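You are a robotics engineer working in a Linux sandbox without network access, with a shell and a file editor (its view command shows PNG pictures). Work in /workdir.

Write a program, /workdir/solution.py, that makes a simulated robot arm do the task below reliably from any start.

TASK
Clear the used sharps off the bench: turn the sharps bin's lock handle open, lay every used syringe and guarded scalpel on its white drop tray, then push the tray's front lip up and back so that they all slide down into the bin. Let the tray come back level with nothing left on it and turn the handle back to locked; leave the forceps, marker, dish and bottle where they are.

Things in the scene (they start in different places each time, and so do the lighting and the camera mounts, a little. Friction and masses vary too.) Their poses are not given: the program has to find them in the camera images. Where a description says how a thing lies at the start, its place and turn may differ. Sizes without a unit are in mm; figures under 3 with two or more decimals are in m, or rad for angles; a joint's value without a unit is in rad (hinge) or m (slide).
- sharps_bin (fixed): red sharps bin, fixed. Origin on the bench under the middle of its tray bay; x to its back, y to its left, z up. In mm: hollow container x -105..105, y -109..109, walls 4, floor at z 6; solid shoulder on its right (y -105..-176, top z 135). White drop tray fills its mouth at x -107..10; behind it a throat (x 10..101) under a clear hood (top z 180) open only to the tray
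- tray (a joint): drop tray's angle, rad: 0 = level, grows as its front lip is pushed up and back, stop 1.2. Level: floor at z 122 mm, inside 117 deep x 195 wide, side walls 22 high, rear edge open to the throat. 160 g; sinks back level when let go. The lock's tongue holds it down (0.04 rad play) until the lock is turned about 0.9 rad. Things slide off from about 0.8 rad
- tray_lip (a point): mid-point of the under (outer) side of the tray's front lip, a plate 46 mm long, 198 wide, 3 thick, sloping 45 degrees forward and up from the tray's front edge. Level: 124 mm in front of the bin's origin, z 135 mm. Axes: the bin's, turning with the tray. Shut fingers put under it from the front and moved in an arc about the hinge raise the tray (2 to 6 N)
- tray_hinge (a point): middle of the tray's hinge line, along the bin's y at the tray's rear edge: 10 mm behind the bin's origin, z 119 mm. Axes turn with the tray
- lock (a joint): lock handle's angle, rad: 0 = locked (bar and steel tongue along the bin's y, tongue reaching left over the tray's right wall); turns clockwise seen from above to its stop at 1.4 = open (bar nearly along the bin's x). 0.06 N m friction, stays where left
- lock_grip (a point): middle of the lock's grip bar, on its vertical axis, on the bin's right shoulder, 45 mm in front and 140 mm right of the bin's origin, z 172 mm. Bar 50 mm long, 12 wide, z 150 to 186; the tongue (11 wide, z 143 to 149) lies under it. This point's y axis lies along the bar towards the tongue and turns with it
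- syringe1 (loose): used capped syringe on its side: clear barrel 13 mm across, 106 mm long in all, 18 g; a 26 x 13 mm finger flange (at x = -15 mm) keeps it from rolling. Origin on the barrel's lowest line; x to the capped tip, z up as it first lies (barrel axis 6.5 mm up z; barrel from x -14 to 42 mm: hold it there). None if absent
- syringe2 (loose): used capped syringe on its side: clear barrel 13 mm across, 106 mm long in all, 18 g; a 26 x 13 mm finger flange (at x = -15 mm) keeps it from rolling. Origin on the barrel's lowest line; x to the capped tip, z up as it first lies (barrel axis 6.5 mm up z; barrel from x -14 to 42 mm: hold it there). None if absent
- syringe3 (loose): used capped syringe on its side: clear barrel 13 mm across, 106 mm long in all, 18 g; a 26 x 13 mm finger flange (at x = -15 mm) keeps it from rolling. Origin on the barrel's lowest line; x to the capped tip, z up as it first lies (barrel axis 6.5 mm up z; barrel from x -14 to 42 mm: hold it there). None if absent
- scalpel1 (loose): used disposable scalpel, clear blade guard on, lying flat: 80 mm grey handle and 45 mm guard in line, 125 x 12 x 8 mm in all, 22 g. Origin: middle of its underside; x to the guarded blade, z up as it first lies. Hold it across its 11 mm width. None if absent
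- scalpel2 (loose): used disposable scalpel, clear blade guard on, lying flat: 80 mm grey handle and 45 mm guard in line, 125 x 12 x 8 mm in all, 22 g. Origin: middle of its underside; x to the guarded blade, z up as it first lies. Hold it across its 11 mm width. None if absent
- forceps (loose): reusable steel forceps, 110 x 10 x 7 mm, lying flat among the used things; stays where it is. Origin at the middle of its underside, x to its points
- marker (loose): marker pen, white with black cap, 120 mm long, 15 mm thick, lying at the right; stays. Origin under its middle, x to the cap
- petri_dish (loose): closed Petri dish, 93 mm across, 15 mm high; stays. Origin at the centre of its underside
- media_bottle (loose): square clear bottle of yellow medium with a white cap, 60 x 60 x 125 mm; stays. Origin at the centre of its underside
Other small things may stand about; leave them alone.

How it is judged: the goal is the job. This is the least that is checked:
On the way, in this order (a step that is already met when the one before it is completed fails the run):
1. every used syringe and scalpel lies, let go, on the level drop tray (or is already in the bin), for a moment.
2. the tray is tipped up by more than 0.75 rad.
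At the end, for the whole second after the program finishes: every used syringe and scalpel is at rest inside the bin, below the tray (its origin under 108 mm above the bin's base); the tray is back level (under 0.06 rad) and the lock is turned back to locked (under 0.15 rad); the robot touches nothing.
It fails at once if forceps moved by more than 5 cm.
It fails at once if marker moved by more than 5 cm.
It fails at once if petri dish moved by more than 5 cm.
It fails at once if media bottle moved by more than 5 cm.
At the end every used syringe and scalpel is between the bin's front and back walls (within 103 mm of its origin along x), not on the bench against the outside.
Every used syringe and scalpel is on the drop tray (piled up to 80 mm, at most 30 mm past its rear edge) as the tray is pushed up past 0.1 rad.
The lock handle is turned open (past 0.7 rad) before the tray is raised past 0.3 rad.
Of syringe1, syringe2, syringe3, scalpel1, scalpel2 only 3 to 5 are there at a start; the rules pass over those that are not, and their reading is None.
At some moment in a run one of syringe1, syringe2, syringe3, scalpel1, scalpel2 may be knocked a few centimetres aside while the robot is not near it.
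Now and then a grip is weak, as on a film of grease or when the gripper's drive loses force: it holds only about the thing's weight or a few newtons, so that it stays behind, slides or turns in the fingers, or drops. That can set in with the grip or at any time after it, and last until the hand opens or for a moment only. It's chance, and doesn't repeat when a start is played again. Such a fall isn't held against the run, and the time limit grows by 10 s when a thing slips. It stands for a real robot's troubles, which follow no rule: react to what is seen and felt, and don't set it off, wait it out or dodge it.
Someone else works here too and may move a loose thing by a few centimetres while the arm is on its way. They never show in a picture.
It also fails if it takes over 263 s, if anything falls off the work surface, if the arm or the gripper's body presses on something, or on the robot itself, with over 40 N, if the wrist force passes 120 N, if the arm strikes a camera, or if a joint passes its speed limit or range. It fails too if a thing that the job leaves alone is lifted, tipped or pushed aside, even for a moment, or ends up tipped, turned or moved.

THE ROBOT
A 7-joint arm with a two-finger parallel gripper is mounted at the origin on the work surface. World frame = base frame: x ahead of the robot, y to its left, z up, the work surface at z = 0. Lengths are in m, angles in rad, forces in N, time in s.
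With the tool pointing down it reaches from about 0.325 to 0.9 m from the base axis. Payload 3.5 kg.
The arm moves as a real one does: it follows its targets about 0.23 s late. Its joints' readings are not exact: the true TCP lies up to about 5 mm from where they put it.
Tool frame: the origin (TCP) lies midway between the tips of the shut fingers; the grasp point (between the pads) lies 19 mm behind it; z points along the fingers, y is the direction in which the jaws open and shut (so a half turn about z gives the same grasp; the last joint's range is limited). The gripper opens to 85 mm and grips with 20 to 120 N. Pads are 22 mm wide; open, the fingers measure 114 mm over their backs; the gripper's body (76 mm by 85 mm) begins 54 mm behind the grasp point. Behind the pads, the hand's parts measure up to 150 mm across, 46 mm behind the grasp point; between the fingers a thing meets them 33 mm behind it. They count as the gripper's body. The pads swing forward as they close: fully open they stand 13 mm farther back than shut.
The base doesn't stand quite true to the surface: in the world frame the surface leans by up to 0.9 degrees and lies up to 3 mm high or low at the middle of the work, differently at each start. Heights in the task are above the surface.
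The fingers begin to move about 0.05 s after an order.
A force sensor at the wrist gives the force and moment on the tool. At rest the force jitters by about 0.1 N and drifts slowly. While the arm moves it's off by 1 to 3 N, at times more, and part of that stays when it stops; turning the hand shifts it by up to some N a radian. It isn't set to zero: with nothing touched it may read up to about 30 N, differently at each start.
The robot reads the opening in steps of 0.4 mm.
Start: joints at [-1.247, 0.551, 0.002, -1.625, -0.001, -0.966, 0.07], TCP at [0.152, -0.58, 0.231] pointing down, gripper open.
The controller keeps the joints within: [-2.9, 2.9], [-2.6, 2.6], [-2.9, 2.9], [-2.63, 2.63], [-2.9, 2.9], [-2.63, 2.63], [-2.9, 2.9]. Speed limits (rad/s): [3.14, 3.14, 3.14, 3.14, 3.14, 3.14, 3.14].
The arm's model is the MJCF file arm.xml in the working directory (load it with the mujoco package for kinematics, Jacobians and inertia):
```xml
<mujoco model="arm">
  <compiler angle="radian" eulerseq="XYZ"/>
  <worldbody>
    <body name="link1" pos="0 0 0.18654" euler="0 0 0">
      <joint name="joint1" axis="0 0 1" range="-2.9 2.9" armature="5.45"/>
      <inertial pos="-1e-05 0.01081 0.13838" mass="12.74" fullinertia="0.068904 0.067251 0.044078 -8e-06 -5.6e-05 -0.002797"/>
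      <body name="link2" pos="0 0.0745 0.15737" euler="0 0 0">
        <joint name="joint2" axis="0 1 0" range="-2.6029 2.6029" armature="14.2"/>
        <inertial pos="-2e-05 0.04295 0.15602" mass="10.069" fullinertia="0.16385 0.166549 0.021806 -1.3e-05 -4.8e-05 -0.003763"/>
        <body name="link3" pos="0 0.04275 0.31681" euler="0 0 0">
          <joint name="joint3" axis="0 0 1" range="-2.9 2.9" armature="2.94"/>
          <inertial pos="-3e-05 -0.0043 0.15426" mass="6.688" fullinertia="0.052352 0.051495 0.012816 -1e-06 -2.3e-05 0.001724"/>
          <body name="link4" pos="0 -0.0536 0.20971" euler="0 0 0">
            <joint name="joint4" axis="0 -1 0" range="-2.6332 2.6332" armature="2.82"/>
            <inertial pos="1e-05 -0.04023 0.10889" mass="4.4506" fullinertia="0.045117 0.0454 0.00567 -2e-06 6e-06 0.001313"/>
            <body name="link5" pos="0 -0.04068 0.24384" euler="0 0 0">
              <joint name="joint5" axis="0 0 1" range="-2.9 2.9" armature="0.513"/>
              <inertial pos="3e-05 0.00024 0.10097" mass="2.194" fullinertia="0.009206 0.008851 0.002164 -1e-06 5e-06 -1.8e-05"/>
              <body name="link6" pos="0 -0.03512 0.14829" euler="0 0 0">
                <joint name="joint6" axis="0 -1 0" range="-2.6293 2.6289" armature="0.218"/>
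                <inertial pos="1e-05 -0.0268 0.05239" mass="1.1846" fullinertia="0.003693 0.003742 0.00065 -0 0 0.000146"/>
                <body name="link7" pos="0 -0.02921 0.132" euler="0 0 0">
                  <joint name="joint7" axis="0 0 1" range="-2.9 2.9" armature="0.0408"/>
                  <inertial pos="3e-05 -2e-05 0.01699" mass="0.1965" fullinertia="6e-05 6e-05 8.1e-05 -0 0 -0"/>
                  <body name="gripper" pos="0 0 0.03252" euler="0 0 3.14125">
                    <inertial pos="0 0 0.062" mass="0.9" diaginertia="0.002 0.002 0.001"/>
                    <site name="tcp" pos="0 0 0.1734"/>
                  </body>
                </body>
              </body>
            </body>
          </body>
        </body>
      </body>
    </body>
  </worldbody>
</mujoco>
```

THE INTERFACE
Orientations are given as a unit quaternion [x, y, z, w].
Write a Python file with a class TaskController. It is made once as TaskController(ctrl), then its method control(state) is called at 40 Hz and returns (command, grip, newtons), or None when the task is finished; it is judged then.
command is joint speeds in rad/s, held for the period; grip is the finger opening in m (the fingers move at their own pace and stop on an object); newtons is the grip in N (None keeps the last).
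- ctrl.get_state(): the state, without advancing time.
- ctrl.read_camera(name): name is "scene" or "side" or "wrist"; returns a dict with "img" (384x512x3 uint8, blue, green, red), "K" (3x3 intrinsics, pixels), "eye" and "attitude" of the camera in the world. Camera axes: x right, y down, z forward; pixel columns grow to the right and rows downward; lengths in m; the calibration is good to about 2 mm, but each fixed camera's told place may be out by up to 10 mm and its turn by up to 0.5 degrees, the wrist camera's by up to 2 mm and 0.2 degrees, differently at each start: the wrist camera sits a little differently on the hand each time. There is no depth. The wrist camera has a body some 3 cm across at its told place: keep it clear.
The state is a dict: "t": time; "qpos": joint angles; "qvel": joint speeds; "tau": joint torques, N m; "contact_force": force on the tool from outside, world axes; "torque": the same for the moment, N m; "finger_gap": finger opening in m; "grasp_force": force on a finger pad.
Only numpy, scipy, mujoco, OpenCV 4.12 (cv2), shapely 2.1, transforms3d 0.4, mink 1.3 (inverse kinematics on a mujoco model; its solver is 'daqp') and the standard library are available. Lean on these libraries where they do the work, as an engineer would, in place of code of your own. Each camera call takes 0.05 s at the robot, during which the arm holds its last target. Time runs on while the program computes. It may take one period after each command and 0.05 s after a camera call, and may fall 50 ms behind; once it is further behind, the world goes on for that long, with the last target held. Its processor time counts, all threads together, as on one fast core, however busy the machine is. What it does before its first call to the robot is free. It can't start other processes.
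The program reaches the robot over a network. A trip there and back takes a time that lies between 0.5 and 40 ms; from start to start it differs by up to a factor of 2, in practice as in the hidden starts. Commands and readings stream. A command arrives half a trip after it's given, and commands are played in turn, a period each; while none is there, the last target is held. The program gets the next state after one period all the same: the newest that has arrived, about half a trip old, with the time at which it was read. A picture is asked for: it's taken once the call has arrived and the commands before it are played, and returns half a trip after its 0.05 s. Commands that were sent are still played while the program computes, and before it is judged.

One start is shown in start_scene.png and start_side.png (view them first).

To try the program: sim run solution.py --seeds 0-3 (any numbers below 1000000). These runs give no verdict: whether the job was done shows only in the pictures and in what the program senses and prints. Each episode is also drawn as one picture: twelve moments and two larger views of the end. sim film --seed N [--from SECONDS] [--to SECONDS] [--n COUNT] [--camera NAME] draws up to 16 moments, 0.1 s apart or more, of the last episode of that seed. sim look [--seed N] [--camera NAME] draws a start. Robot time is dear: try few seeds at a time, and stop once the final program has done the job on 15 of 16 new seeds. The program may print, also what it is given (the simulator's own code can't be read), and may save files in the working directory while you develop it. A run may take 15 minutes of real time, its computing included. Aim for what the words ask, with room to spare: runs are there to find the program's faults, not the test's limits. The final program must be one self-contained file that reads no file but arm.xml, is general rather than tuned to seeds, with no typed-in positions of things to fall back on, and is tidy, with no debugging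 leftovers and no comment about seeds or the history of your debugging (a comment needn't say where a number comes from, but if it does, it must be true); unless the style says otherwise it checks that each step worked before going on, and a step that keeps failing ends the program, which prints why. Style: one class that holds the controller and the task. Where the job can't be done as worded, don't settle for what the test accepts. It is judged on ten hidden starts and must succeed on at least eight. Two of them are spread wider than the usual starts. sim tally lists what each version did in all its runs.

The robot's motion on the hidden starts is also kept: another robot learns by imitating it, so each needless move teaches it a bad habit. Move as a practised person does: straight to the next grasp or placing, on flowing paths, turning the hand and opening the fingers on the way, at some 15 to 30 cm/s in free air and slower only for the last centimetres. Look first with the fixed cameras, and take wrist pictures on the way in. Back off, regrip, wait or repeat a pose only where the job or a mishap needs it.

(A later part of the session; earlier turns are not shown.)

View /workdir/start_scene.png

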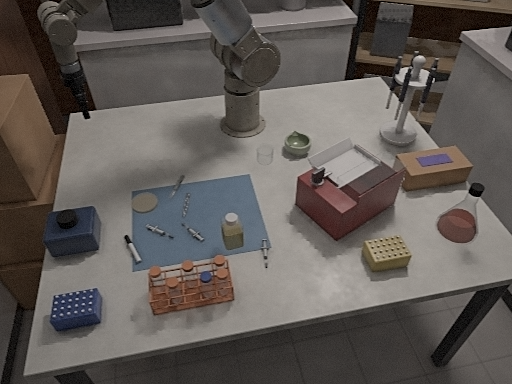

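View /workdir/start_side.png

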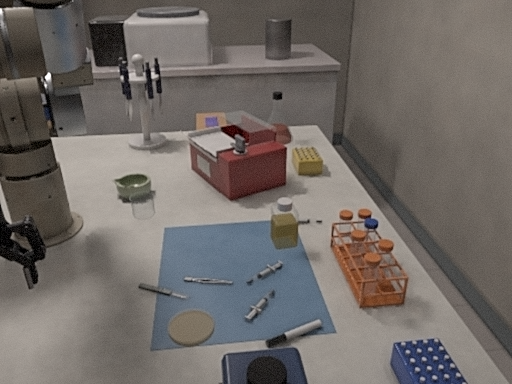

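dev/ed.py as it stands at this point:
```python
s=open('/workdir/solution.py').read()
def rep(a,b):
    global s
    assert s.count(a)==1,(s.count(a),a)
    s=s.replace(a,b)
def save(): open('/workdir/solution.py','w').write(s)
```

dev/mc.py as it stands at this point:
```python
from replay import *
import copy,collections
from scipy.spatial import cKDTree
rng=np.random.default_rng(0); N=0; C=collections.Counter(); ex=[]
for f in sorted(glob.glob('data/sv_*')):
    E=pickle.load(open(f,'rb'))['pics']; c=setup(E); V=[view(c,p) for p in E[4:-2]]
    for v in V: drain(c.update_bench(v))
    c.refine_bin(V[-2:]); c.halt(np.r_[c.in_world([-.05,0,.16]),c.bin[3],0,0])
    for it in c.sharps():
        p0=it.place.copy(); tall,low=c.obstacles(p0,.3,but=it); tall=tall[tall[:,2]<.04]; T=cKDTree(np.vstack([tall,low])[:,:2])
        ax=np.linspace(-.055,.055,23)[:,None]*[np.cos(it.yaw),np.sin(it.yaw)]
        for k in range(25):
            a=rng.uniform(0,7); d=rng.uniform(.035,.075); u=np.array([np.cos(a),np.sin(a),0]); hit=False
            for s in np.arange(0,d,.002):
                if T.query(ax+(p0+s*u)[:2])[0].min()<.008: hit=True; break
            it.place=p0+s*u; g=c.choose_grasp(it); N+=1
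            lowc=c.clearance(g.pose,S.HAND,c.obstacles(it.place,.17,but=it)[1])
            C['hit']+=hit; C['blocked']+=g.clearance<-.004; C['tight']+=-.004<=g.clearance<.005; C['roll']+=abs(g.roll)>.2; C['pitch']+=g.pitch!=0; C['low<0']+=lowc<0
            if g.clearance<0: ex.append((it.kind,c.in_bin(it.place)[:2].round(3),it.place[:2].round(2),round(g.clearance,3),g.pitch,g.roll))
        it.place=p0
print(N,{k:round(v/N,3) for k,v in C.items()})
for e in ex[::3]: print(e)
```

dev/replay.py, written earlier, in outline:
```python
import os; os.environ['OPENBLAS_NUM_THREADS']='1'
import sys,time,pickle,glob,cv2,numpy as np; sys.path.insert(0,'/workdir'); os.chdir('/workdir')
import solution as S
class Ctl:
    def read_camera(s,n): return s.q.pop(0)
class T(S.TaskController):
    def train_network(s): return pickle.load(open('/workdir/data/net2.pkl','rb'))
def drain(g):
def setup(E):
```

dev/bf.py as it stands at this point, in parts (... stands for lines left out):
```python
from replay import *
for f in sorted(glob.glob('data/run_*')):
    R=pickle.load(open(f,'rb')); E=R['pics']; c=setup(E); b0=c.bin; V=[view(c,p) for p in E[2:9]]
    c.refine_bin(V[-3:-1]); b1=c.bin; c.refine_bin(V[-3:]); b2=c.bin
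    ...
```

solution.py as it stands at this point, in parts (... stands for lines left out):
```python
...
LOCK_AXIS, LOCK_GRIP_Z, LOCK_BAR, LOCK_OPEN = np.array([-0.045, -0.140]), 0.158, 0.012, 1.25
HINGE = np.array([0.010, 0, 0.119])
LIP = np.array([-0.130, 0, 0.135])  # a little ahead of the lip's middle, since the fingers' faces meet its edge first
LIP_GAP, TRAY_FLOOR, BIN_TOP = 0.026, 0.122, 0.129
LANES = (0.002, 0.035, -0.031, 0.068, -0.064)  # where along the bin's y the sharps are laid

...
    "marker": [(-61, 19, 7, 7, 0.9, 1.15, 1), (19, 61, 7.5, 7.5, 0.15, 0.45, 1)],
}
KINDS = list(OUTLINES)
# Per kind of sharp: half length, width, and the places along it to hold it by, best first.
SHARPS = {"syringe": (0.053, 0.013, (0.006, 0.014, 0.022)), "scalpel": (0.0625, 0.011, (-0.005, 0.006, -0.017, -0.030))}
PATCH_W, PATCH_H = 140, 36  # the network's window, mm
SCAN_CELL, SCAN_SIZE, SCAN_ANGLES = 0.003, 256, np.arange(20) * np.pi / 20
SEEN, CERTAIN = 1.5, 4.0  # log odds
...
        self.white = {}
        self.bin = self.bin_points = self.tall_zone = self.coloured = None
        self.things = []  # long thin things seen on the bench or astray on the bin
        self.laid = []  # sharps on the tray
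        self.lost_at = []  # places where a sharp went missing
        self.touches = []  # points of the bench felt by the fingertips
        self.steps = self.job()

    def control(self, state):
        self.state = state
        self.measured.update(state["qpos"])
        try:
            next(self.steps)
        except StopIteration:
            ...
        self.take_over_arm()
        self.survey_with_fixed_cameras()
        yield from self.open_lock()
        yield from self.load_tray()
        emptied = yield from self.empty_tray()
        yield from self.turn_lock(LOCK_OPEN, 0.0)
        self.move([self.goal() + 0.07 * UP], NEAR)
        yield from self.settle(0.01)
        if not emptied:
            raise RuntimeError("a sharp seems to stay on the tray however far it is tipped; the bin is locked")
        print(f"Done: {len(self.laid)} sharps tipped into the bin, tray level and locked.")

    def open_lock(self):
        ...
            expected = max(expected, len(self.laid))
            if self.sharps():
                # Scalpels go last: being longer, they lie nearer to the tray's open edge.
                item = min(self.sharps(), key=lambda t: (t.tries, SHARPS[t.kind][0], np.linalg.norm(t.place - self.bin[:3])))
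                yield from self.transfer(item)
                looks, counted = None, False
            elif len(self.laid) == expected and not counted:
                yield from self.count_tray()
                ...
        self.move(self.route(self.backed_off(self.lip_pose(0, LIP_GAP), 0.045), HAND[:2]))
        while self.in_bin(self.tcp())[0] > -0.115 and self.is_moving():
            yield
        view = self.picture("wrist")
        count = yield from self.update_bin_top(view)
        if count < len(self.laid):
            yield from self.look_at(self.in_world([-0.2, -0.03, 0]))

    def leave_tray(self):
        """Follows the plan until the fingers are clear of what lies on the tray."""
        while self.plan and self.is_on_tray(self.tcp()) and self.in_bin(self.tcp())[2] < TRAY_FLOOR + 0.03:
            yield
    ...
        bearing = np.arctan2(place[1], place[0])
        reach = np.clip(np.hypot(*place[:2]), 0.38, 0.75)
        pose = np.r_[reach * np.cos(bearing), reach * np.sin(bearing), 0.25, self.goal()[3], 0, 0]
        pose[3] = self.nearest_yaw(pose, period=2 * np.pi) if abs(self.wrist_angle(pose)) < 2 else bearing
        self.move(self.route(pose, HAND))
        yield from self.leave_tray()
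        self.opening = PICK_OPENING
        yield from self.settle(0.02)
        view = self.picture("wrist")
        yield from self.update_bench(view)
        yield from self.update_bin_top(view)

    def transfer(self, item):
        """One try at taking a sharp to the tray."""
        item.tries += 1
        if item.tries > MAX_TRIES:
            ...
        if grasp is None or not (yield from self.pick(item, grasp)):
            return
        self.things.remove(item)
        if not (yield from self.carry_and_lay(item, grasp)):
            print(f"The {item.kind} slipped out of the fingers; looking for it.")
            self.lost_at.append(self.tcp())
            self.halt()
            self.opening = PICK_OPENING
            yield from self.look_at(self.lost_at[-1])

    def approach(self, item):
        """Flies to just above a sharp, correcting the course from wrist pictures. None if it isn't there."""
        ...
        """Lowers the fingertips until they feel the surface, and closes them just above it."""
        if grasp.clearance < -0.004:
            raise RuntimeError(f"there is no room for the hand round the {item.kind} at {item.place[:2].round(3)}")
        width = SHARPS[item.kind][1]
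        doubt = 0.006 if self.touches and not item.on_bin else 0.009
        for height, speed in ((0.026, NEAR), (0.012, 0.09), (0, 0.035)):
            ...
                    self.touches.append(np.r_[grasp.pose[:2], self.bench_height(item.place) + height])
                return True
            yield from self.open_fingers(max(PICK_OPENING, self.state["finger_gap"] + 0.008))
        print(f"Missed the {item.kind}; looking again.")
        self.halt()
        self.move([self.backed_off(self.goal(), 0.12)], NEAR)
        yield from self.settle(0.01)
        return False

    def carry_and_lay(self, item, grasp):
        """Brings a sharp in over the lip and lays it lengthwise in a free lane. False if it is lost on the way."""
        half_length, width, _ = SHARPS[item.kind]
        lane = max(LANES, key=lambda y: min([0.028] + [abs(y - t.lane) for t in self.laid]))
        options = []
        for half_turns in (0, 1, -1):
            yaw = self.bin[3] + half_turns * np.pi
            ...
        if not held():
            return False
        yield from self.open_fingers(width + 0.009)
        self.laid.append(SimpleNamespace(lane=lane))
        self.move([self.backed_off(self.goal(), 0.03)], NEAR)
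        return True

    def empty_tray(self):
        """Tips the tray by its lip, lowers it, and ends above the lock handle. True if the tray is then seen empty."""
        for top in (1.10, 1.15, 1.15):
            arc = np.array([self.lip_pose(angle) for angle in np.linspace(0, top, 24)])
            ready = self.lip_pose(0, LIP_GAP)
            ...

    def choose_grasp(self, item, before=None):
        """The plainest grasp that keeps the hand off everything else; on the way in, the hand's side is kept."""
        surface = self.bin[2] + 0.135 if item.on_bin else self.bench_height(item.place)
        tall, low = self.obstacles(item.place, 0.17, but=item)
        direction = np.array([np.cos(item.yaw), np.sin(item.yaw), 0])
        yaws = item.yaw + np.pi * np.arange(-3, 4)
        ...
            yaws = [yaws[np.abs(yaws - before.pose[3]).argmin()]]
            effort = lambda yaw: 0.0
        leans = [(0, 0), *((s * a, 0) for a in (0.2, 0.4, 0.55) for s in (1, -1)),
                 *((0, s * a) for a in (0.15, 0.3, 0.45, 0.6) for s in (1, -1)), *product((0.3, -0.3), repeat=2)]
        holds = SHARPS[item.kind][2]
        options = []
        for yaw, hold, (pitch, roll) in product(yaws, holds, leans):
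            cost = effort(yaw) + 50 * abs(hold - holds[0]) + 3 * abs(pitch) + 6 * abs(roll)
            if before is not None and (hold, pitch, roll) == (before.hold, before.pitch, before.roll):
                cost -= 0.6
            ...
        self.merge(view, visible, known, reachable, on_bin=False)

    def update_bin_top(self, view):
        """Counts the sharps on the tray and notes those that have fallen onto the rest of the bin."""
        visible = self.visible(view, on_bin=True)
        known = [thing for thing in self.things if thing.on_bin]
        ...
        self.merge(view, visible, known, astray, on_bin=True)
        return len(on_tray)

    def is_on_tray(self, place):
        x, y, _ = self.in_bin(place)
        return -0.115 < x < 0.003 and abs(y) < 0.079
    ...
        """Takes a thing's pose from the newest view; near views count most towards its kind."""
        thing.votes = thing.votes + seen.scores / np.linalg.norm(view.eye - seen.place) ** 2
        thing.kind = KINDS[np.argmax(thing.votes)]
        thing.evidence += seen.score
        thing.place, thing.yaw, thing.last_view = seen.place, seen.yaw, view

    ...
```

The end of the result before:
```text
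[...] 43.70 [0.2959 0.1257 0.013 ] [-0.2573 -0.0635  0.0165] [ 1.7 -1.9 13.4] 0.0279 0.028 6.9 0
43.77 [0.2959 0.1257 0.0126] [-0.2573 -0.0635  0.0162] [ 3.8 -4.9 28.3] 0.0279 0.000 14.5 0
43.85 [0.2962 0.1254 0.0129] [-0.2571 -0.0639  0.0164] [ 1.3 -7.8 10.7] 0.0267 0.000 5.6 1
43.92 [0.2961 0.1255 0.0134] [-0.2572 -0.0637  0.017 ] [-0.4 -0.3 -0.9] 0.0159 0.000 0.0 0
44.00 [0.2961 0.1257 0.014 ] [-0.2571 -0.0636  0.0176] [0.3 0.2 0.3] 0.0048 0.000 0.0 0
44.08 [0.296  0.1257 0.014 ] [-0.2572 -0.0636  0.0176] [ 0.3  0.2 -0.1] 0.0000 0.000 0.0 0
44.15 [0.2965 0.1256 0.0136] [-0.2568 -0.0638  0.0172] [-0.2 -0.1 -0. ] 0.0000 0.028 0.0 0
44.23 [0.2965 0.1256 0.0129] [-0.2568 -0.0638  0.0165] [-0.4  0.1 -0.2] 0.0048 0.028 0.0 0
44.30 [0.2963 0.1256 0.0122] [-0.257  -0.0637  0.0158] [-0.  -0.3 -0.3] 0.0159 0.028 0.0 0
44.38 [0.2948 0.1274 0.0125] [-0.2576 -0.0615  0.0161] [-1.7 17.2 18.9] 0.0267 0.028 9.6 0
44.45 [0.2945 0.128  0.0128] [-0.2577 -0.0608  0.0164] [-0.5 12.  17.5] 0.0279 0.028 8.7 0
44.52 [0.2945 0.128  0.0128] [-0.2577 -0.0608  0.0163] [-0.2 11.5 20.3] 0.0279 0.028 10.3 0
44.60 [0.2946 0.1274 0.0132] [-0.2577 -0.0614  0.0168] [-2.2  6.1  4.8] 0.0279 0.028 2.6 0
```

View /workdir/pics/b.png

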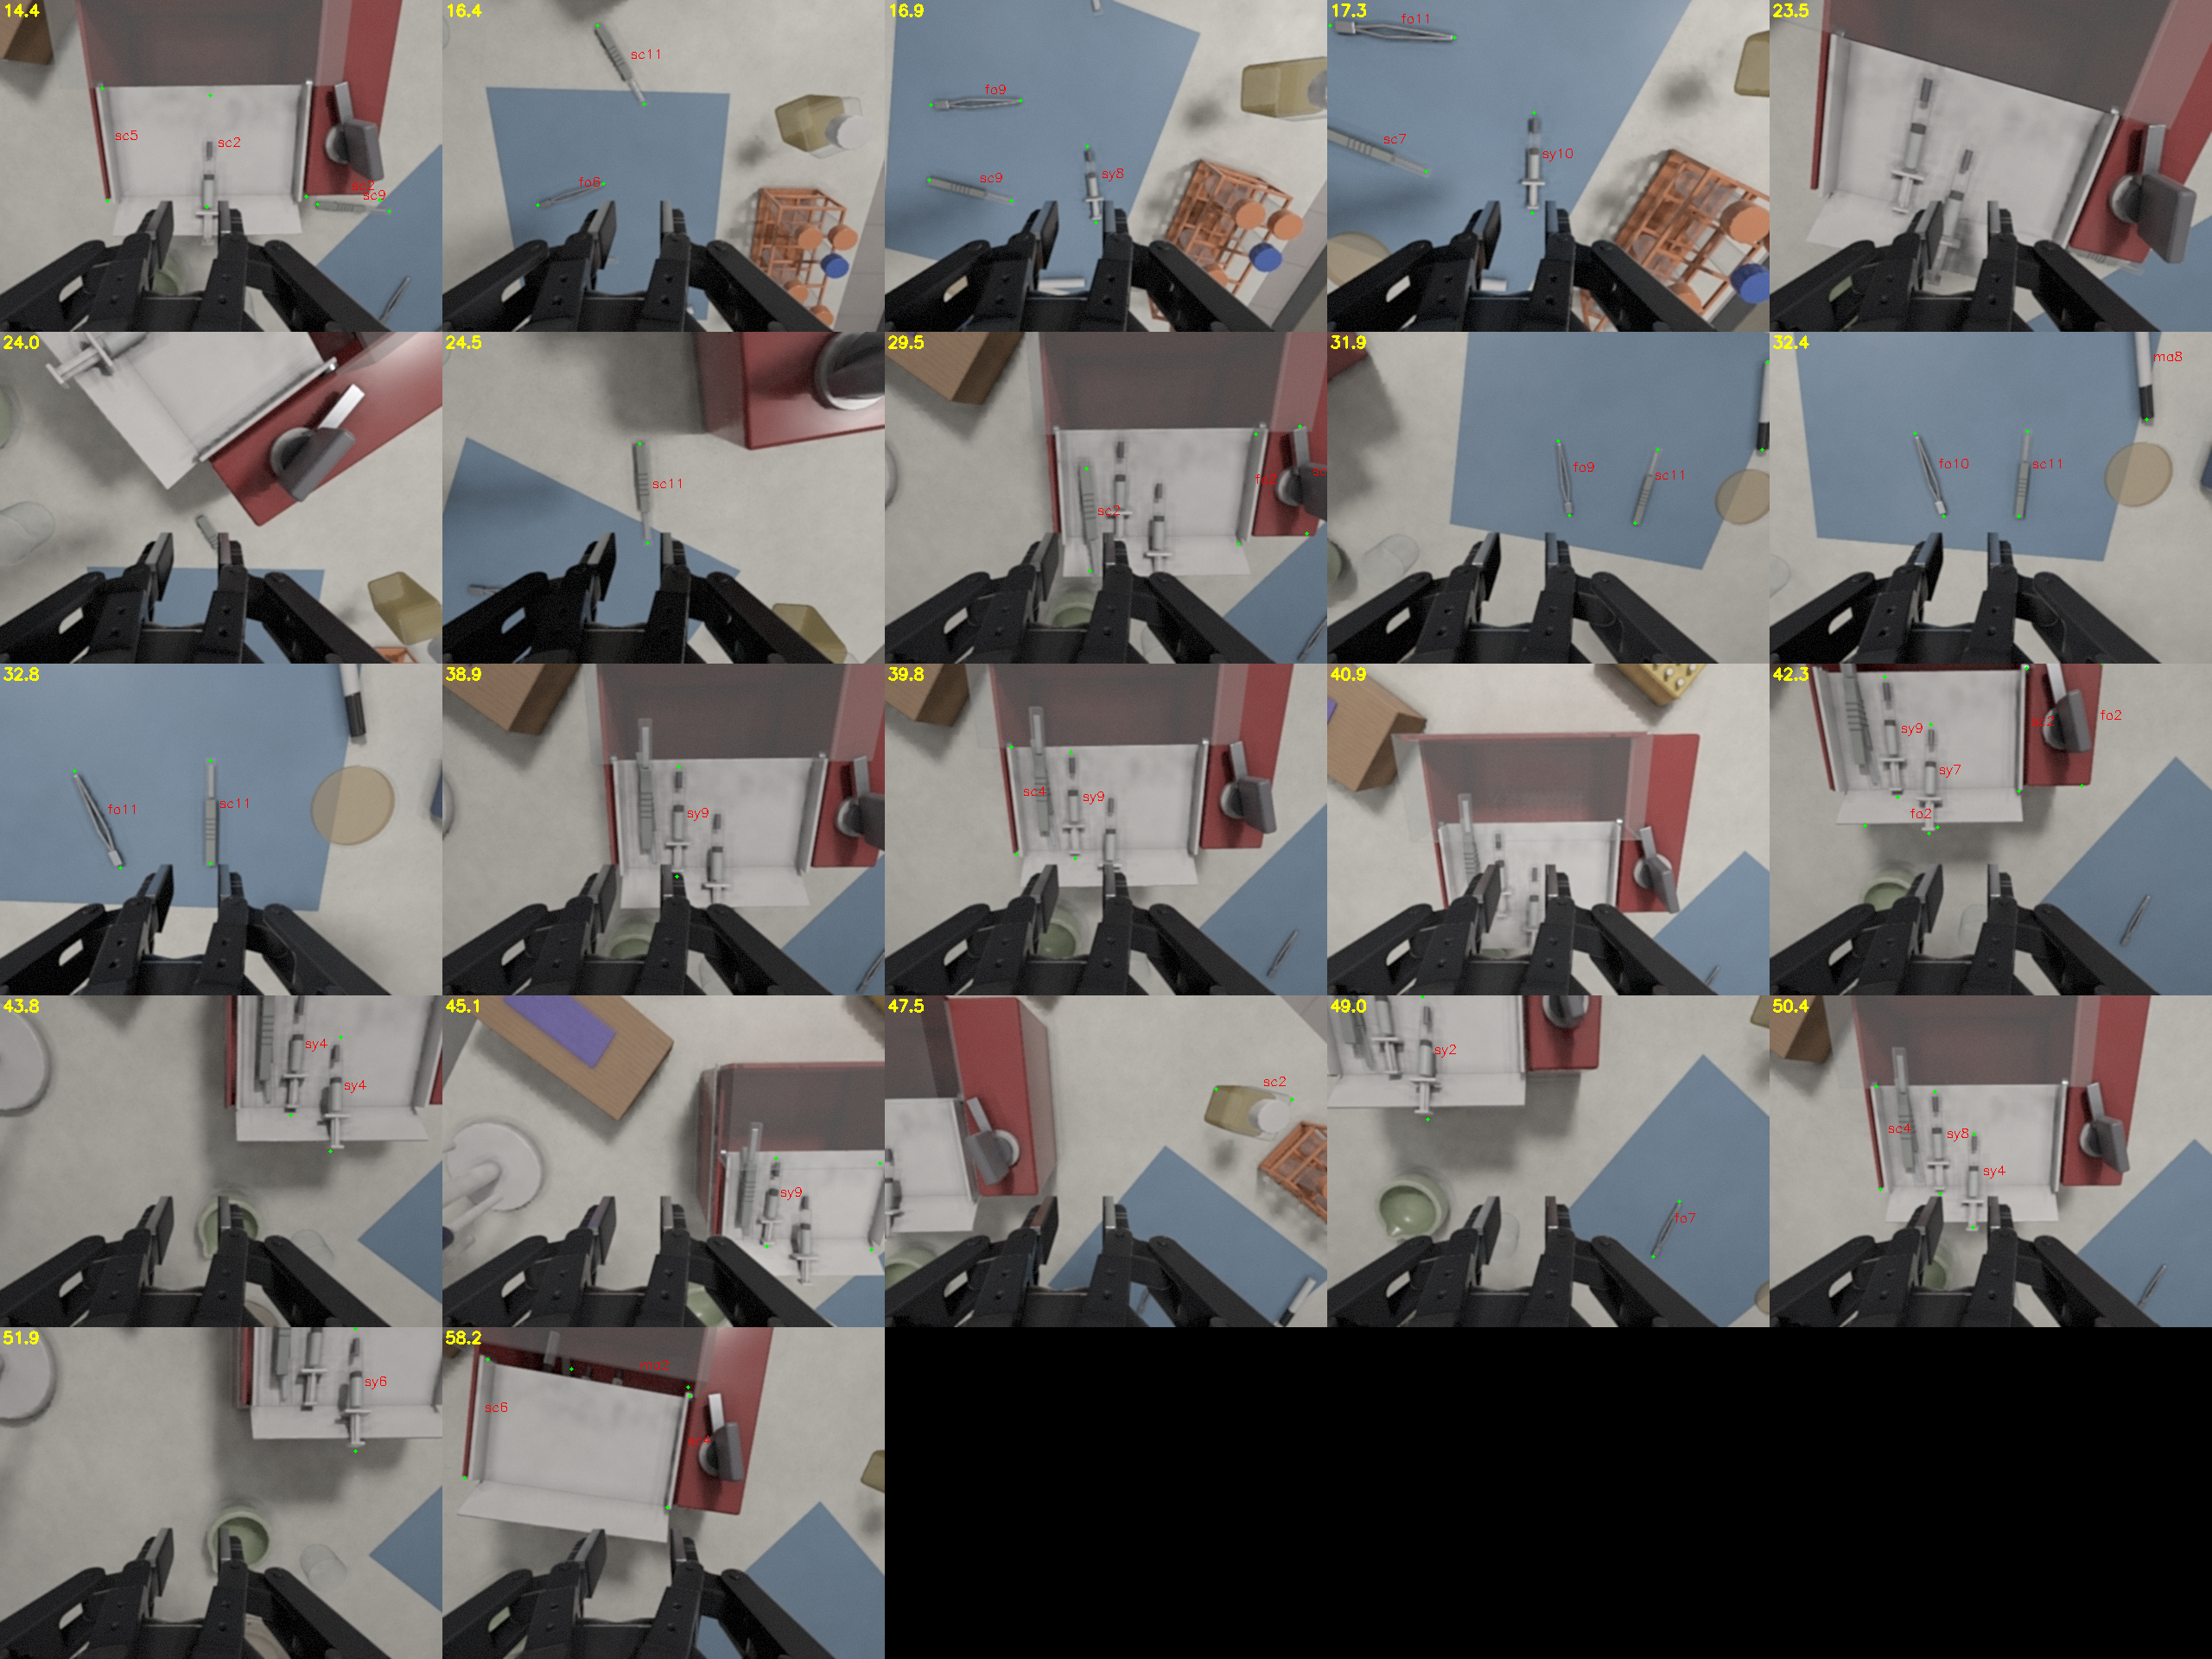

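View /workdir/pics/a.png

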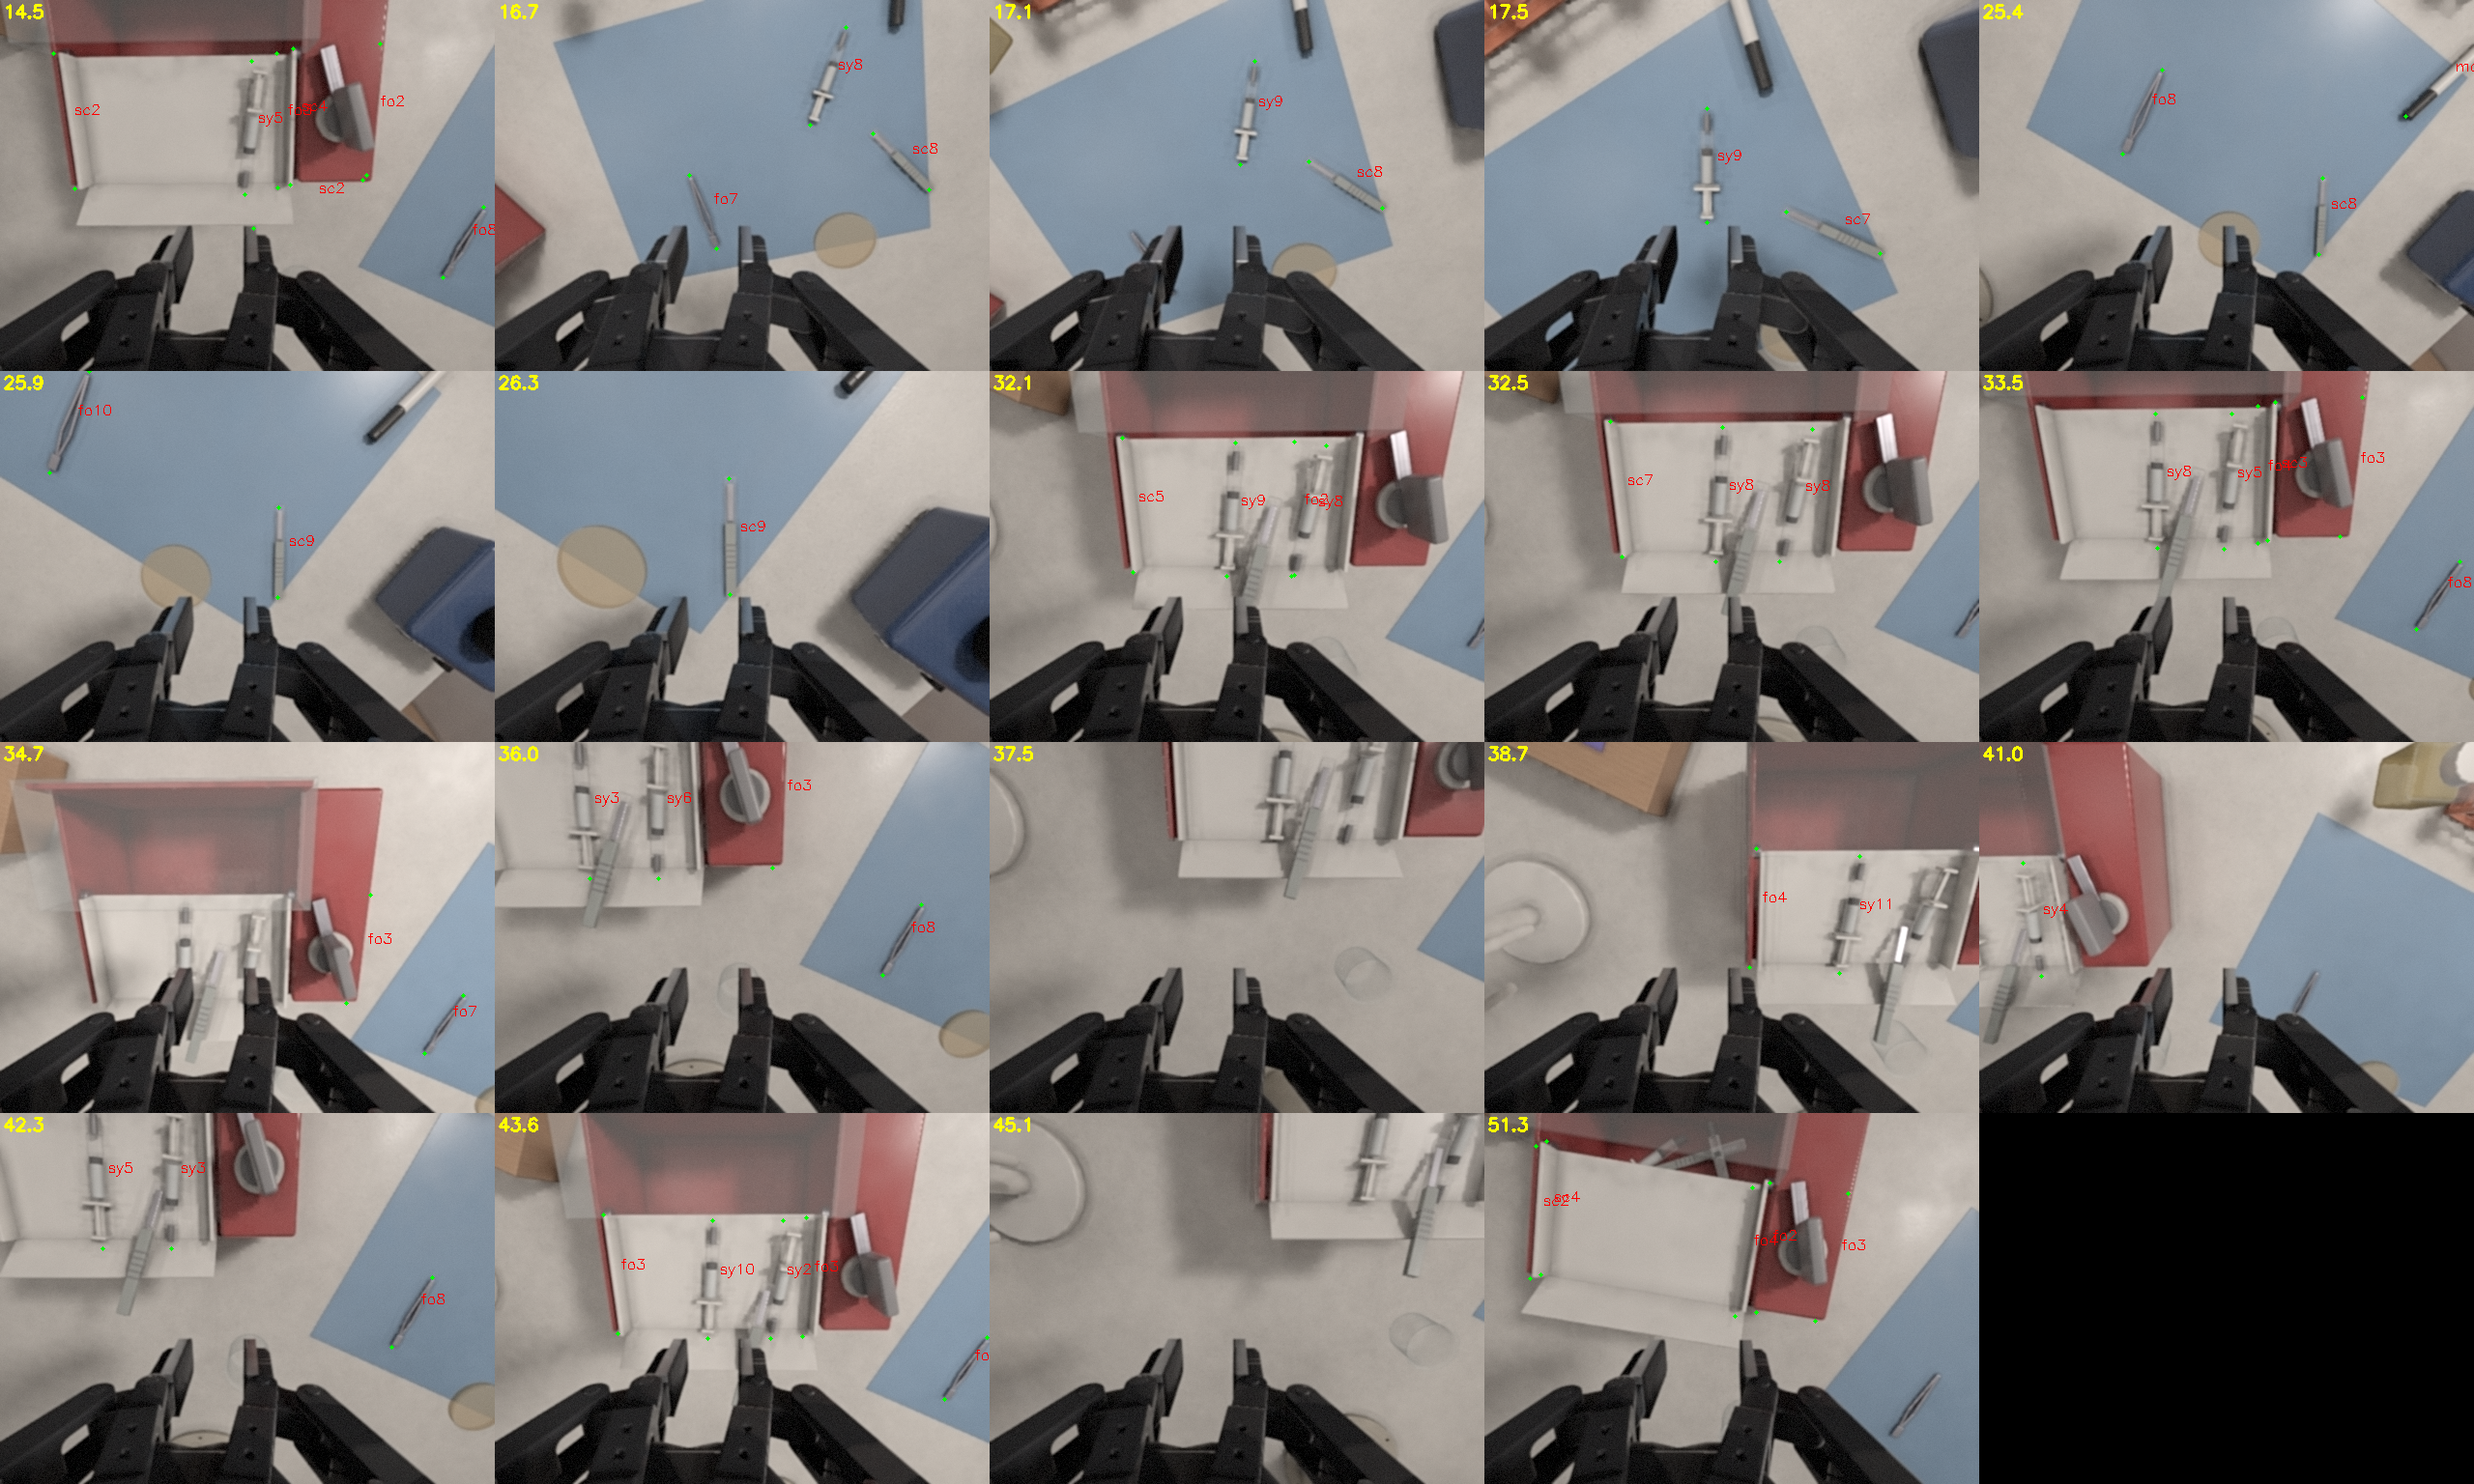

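```bash
cd /workdir/dev; cp ../solution.py v6.py; cat > e2.py <<'E'
from ed import *
a=s.index('# Per kind of sharp'); b=s.index('PATCH_W, PATCH_H =')
rep(s[a:b],'''# Holds are the places along a sharp to hold it by, best first; rolled any farther, one pad would pass over it.
SHARPS = {"syringe": SimpleNamespace(half_length=0.053, width=0.013, holds=(0.006, 0.014, 0.022), max_roll=0.45),
          "scalpel": SimpleNamespace(half_length=0.0625, width=0.011, holds=(-0.005, 0.006, -0.017, -0.030),
                                     max_roll=0.3)}
''')
rep('''        yield from self.load_tray()
        emptied = yield from self.empty_tray()
''','''        yield from self.load_tray()
        count = len(self.laid)
        emptied = yield from self.empty_tray()
''')
rep('Done: {len(self.laid)} sharps','Done: {count} sharps')
rep('''                item = min(self.sharps(), key=lambda t: (t.tries, SHARPS[t.kind][0], np.linalg.norm(t.place - self.bin[:3])))
                yield from self.transfer(item)
''','''                order = lambda t: (t.tries, SHARPS[t.kind].half_length, np.linalg.norm(t.place - self.bin[:3]))
                yield from self.transfer(min(self.sharps(), key=order))
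''')
rep('''        pose[3] = self.nearest_yaw(pose, period=2 * np.pi) if abs(self.wrist_angle(pose)) < 2 else bearing
''','''        pose[3] = self.nearest_yaw(pose, period=2 * np.pi) if abs(self.wrist_angle(pose)) < 2 else bearing
        pose[:3] -= 0.03 * self.axes(pose)[:, 0]  # keeps the fingers out of the way in the picture
''')
rep('''        if not (yield from self.carry_and_lay(item, grasp)):
            print(f"The {item.kind} slipped out of the fingers; looking for it.")
            self.lost_at.append(self.tcp())
            self.halt()
            self.opening = PICK_OPENING
            yield from self.look_at(self.lost_at[-1])
''','''        if (yield from self.carry_and_lay(item, grasp)):
            return
        print(f"The {item.kind} slipped out of the fingers; looking for it.")
        place, accounted = self.tcp(), len(self.laid) + len(self.sharps())
        self.lost_at.append(place)
        self.halt()
        self.opening = PICK_OPENING
        yield from self.look_at(place)
        if self.is_on_tray(place) and len(self.laid) + len(self.sharps()) == accounted:
            self.laid.append(self.in_bin(place)[1])  # lost right over the tray and seen nowhere else
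''')
a=s.index('        width = SHARPS[item.kind][1]'); b=s.index('        print(f"Missed the')
rep(s[a:b],'''        width = SHARPS[item.kind].width
        doubt = 0.006 if self.touches and not item.on_bin else 0.009
        for height, speed in ((0.026, NEAR), (0.012, 0.09), (0, 0.035)):
            self.move([self.backed_off(grasp.pose + doubt * UP, height)], speed)
        height = yield from self.touch_down(grasp.pose)
        if height is not None and height < 0.016:
            resting = self.goal()
            if grasp.roll:  # closing lifts the lower fingertip, which makes room to go deeper
                self.opening = width + 0.006
                yield from self.wait(0.2)
                yield from self.touch_down(grasp.pose)
            yield from self.shut_fingers()
            if abs(self.state["finger_gap"] - width) < 0.0045:
                if height < doubt and not item.on_bin:
                    self.touches.append(np.r_[grasp.pose[:2], self.bench_height(item.place) + height])
                return True
            self.halt(resting)
            yield from self.wait(0.3 * bool(grasp.roll))
            yield from self.open_fingers(max(PICK_OPENING, self.state["finger_gap"] + 0.008))
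''')
rep('''    def carry_and_lay(self''','''    def touch_down(self, pose):
        """Creeps down until the fingertips feel something, and eases off. The height above pose, or None."""
        self.move([pose - 0.014 * UP], TOUCH)
        if not (yield from self.follow_until_contact(7.0)):
            return None
        felt = self.tcp()
        self.halt(np.r_[felt, pose[3:]] + 0.0022 * UP)
        yield from self.wait(0.1)
        return felt[2] - pose[2]

    def carry_and_lay(self''')
rep('''        half_length, width, _ = SHARPS[item.kind]
        lane = max(LANES, key=lambda y: min([0.028] + [abs(y - t.lane) for t in self.laid]))
''','''        half_length, width = SHARPS[item.kind].half_length, SHARPS[item.kind].width
        lane = max(LANES, key=lambda y: min([0.028] + [abs(y - taken) for taken in self.laid]))
''')
rep('self.laid.append(SimpleNamespace(lane=lane))','self.laid.append(lane)')
rep('self.laid = []  # sharps on the tray',"self.laid = []  # the bin's y of each sharp on the tray")
rep('''            view = self.picture("wrist")
            found = yield from self.detect(view, self.bin[2] + BIN_TOP, self.visible(view, on_bin=True))
            if not any(t.kind in SHARPS and t.score > CERTAIN and self.is_on_tray(t.place) for t in found):
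                return True
            print("Something is still on the tray.")
        return False
''','''            self.laid = []
            on_tray = yield from self.update_bin_top(self.picture("wrist"))
            if not self.sharps() and all(thing.score < CERTAIN for thing in on_tray):
                return True
            print("Something hasn't gone into the bin.")
            while self.sharps() and top < TIP_ANGLES[-1]:
                yield from self.transfer(self.sharps()[0])
        return False
''')
rep('for top in (1.10, 1.15, 1.15):','for top in TIP_ANGLES:')
rep('''LANES = (''','''TIP_ANGLES = (1.10, 1.14, 1.16)  # one per try
LANES = (''')
rep('''        count = yield from self.update_bin_top(view)
        if count < len(self.laid):''','''        on_tray = yield from self.update_bin_top(view)
        if len(on_tray) < len(self.laid):''')
rep('''        surface = self.bin[2] + 0.135 if item.on_bin else self.bench_height(item.place)
''','''        sharp, surface = SHARPS[item.kind], self.bench_height(item.place)
        if item.on_bin:
            surface = self.bin[2] + (TRAY_FLOOR + 0.004 if self.is_on_tray(item.place) else SHOULDER_TOP)
''')
rep('LIP_GAP, TRAY_FLOOR, BIN_TOP = 0.026, 0.122, 0.129','LIP_GAP, TRAY_FLOOR, BIN_TOP, SHOULDER_TOP = 0.026, 0.122, 0.129, 0.135')
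rep('''                 *((0, s * a) for a in (0.15, 0.3, 0.45, 0.6) for s in (1, -1)), *product((0.3, -0.3), repeat=2)]
        holds = SHARPS[item.kind][2]
''','''                 *((0, s * a) for a in (0.15, 0.3, sharp.max_roll) for s in (1, -1)), *product((0.3, -0.3), repeat=2)]
''')
rep('product(yaws, holds, leans)','product(yaws, sharp.holds, leans)')
rep('abs(hold - holds[0])','abs(hold - sharp.holds[0])')
a=s.index('        """Counts the sharps on the tray and notes'); b=s.index('    def is_on_tray')
rep(s[a:b],'''        """The sharps seen on the tray. Those on the bin's shoulder or hanging over the lip are noted for picking."""
        visible = self.visible(view, on_bin=True)
        known = [thing for thing in self.things if thing.on_bin]
        lanes = [SimpleNamespace(place=self.in_world([x, y, BIN_TOP]), yaw=self.bin[3])
                 for x in (-0.053, -0.092) for y in np.arange(-0.075, 0.08, 0.015)]
        found = yield from self.detect(view, self.bin[2] + BIN_TOP + 0.003, visible, known + lanes)
        on_tray, astray = [], []
        for thing in found:
            x, y, _ = self.in_bin(thing.place)
            if thing.kind not in SHARPS:
                continue
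            reaches_to = x - SHARPS[thing.kind].half_length * abs(np.cos(thing.yaw - self.bin[3]))
            may_hook_on = thing.kind == "syringe" and self.is_on_tray(thing.place) and reaches_to < -0.14
            on_shoulder = y < -0.11 and abs(x) < 0.1 and self.distance_from(thing, self.in_world([*LOCK_AXIS, 0])) > 0.015
            if (may_hook_on or on_shoulder) and thing.score > CERTAIN:
                astray.append(thing)
            elif self.is_on_tray(thing.place):
                on_tray.append(thing)
        if len(on_tray) > len(self.laid):
            self.laid = [self.in_bin(thing.place)[1] for thing in on_tray]
        self.merge(view, visible, known, astray, on_bin=True)
        return on_tray

''')
rep('thing.evidence += seen.score','thing.evidence += seen.score * min(1.0, seen.score / CERTAIN) ** 2  # faint sightings count for little')
save()
t=open('wrap.py').read(); 
E
python e2.py; OPENBLAS_NUM_THREADS=1 python mc.py | head -1
cat > bt.py <<'E'
from replay import *
for f in sorted(glob.glob('data/run_*')):
    R=pickle.load(open(f,'rb')); E=R['pics']; c=setup(E); c.set_bin(R['bin'])
    for p in E[9:]:
        if not(any(d[2][2]>.1 for d in p.get('det',[])) or p is E[-1]): continue
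        v=view(c,p); c.things=[]; r,ts=drain(c.update_bin_top(v))
        if c.things or (p is E[-1] and r): print(f[-10:],'%.1f'%p['st']['t'],'last'*(p is E[-1]),[(t.kind,round(t.score,1),c.in_bin(t.place)[:2].round(3)) for t in r if p is E[-1]],'astray',[(t.kind,round(t.evidence,1),c.in_bin(t.place)[:2].round(3)) for t in c.things],len(ts),ts.max())
E
python bt.py
```

```text
1700 {'hit': 0.155, 'blocked': np.float64(0.005), 'tight': np.float64(0.006), 'roll': 0.021, 'pitch': 0.066, 'low<0': np.float64(0.035)}
1.4729.pkl 30.7  [] astray [('syringe', np.float32(6.0), array([-0.095, -0.034]))] 12 17.0
1.4729.pkl 66.3  [] astray [('syringe', np.float32(4.4), array([-0.093, -0.035]))] 13 18.0
1.4729.pkl 72.6  [] astray [('syringe', np.float32(4.5), array([-0.093, -0.035]))] 13 18.0
1.4729.pkl 79.0 last [] astray [('syringe', np.float32(4.4), array([-0.093, -0.035]))] 13 18.0
1.4856.pkl 42.3  [] astray [('syringe', np.float32(6.8), array([-0.102, -0.001]))] 13 16.0
1.4856.pkl 43.8  [] astray [('syringe', np.float32(5.5), array([-0.099, -0.013]))] 11 15.0
1.4856.pkl 50.4  [] astray [('syringe', np.float32(4.2), array([-0.104, -0.007]))] 13 17.0
1.4856.pkl 51.9  [] astray [('syringe', np.float32(5.9), array([-0.097, -0.014]))] 11 16.0
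```

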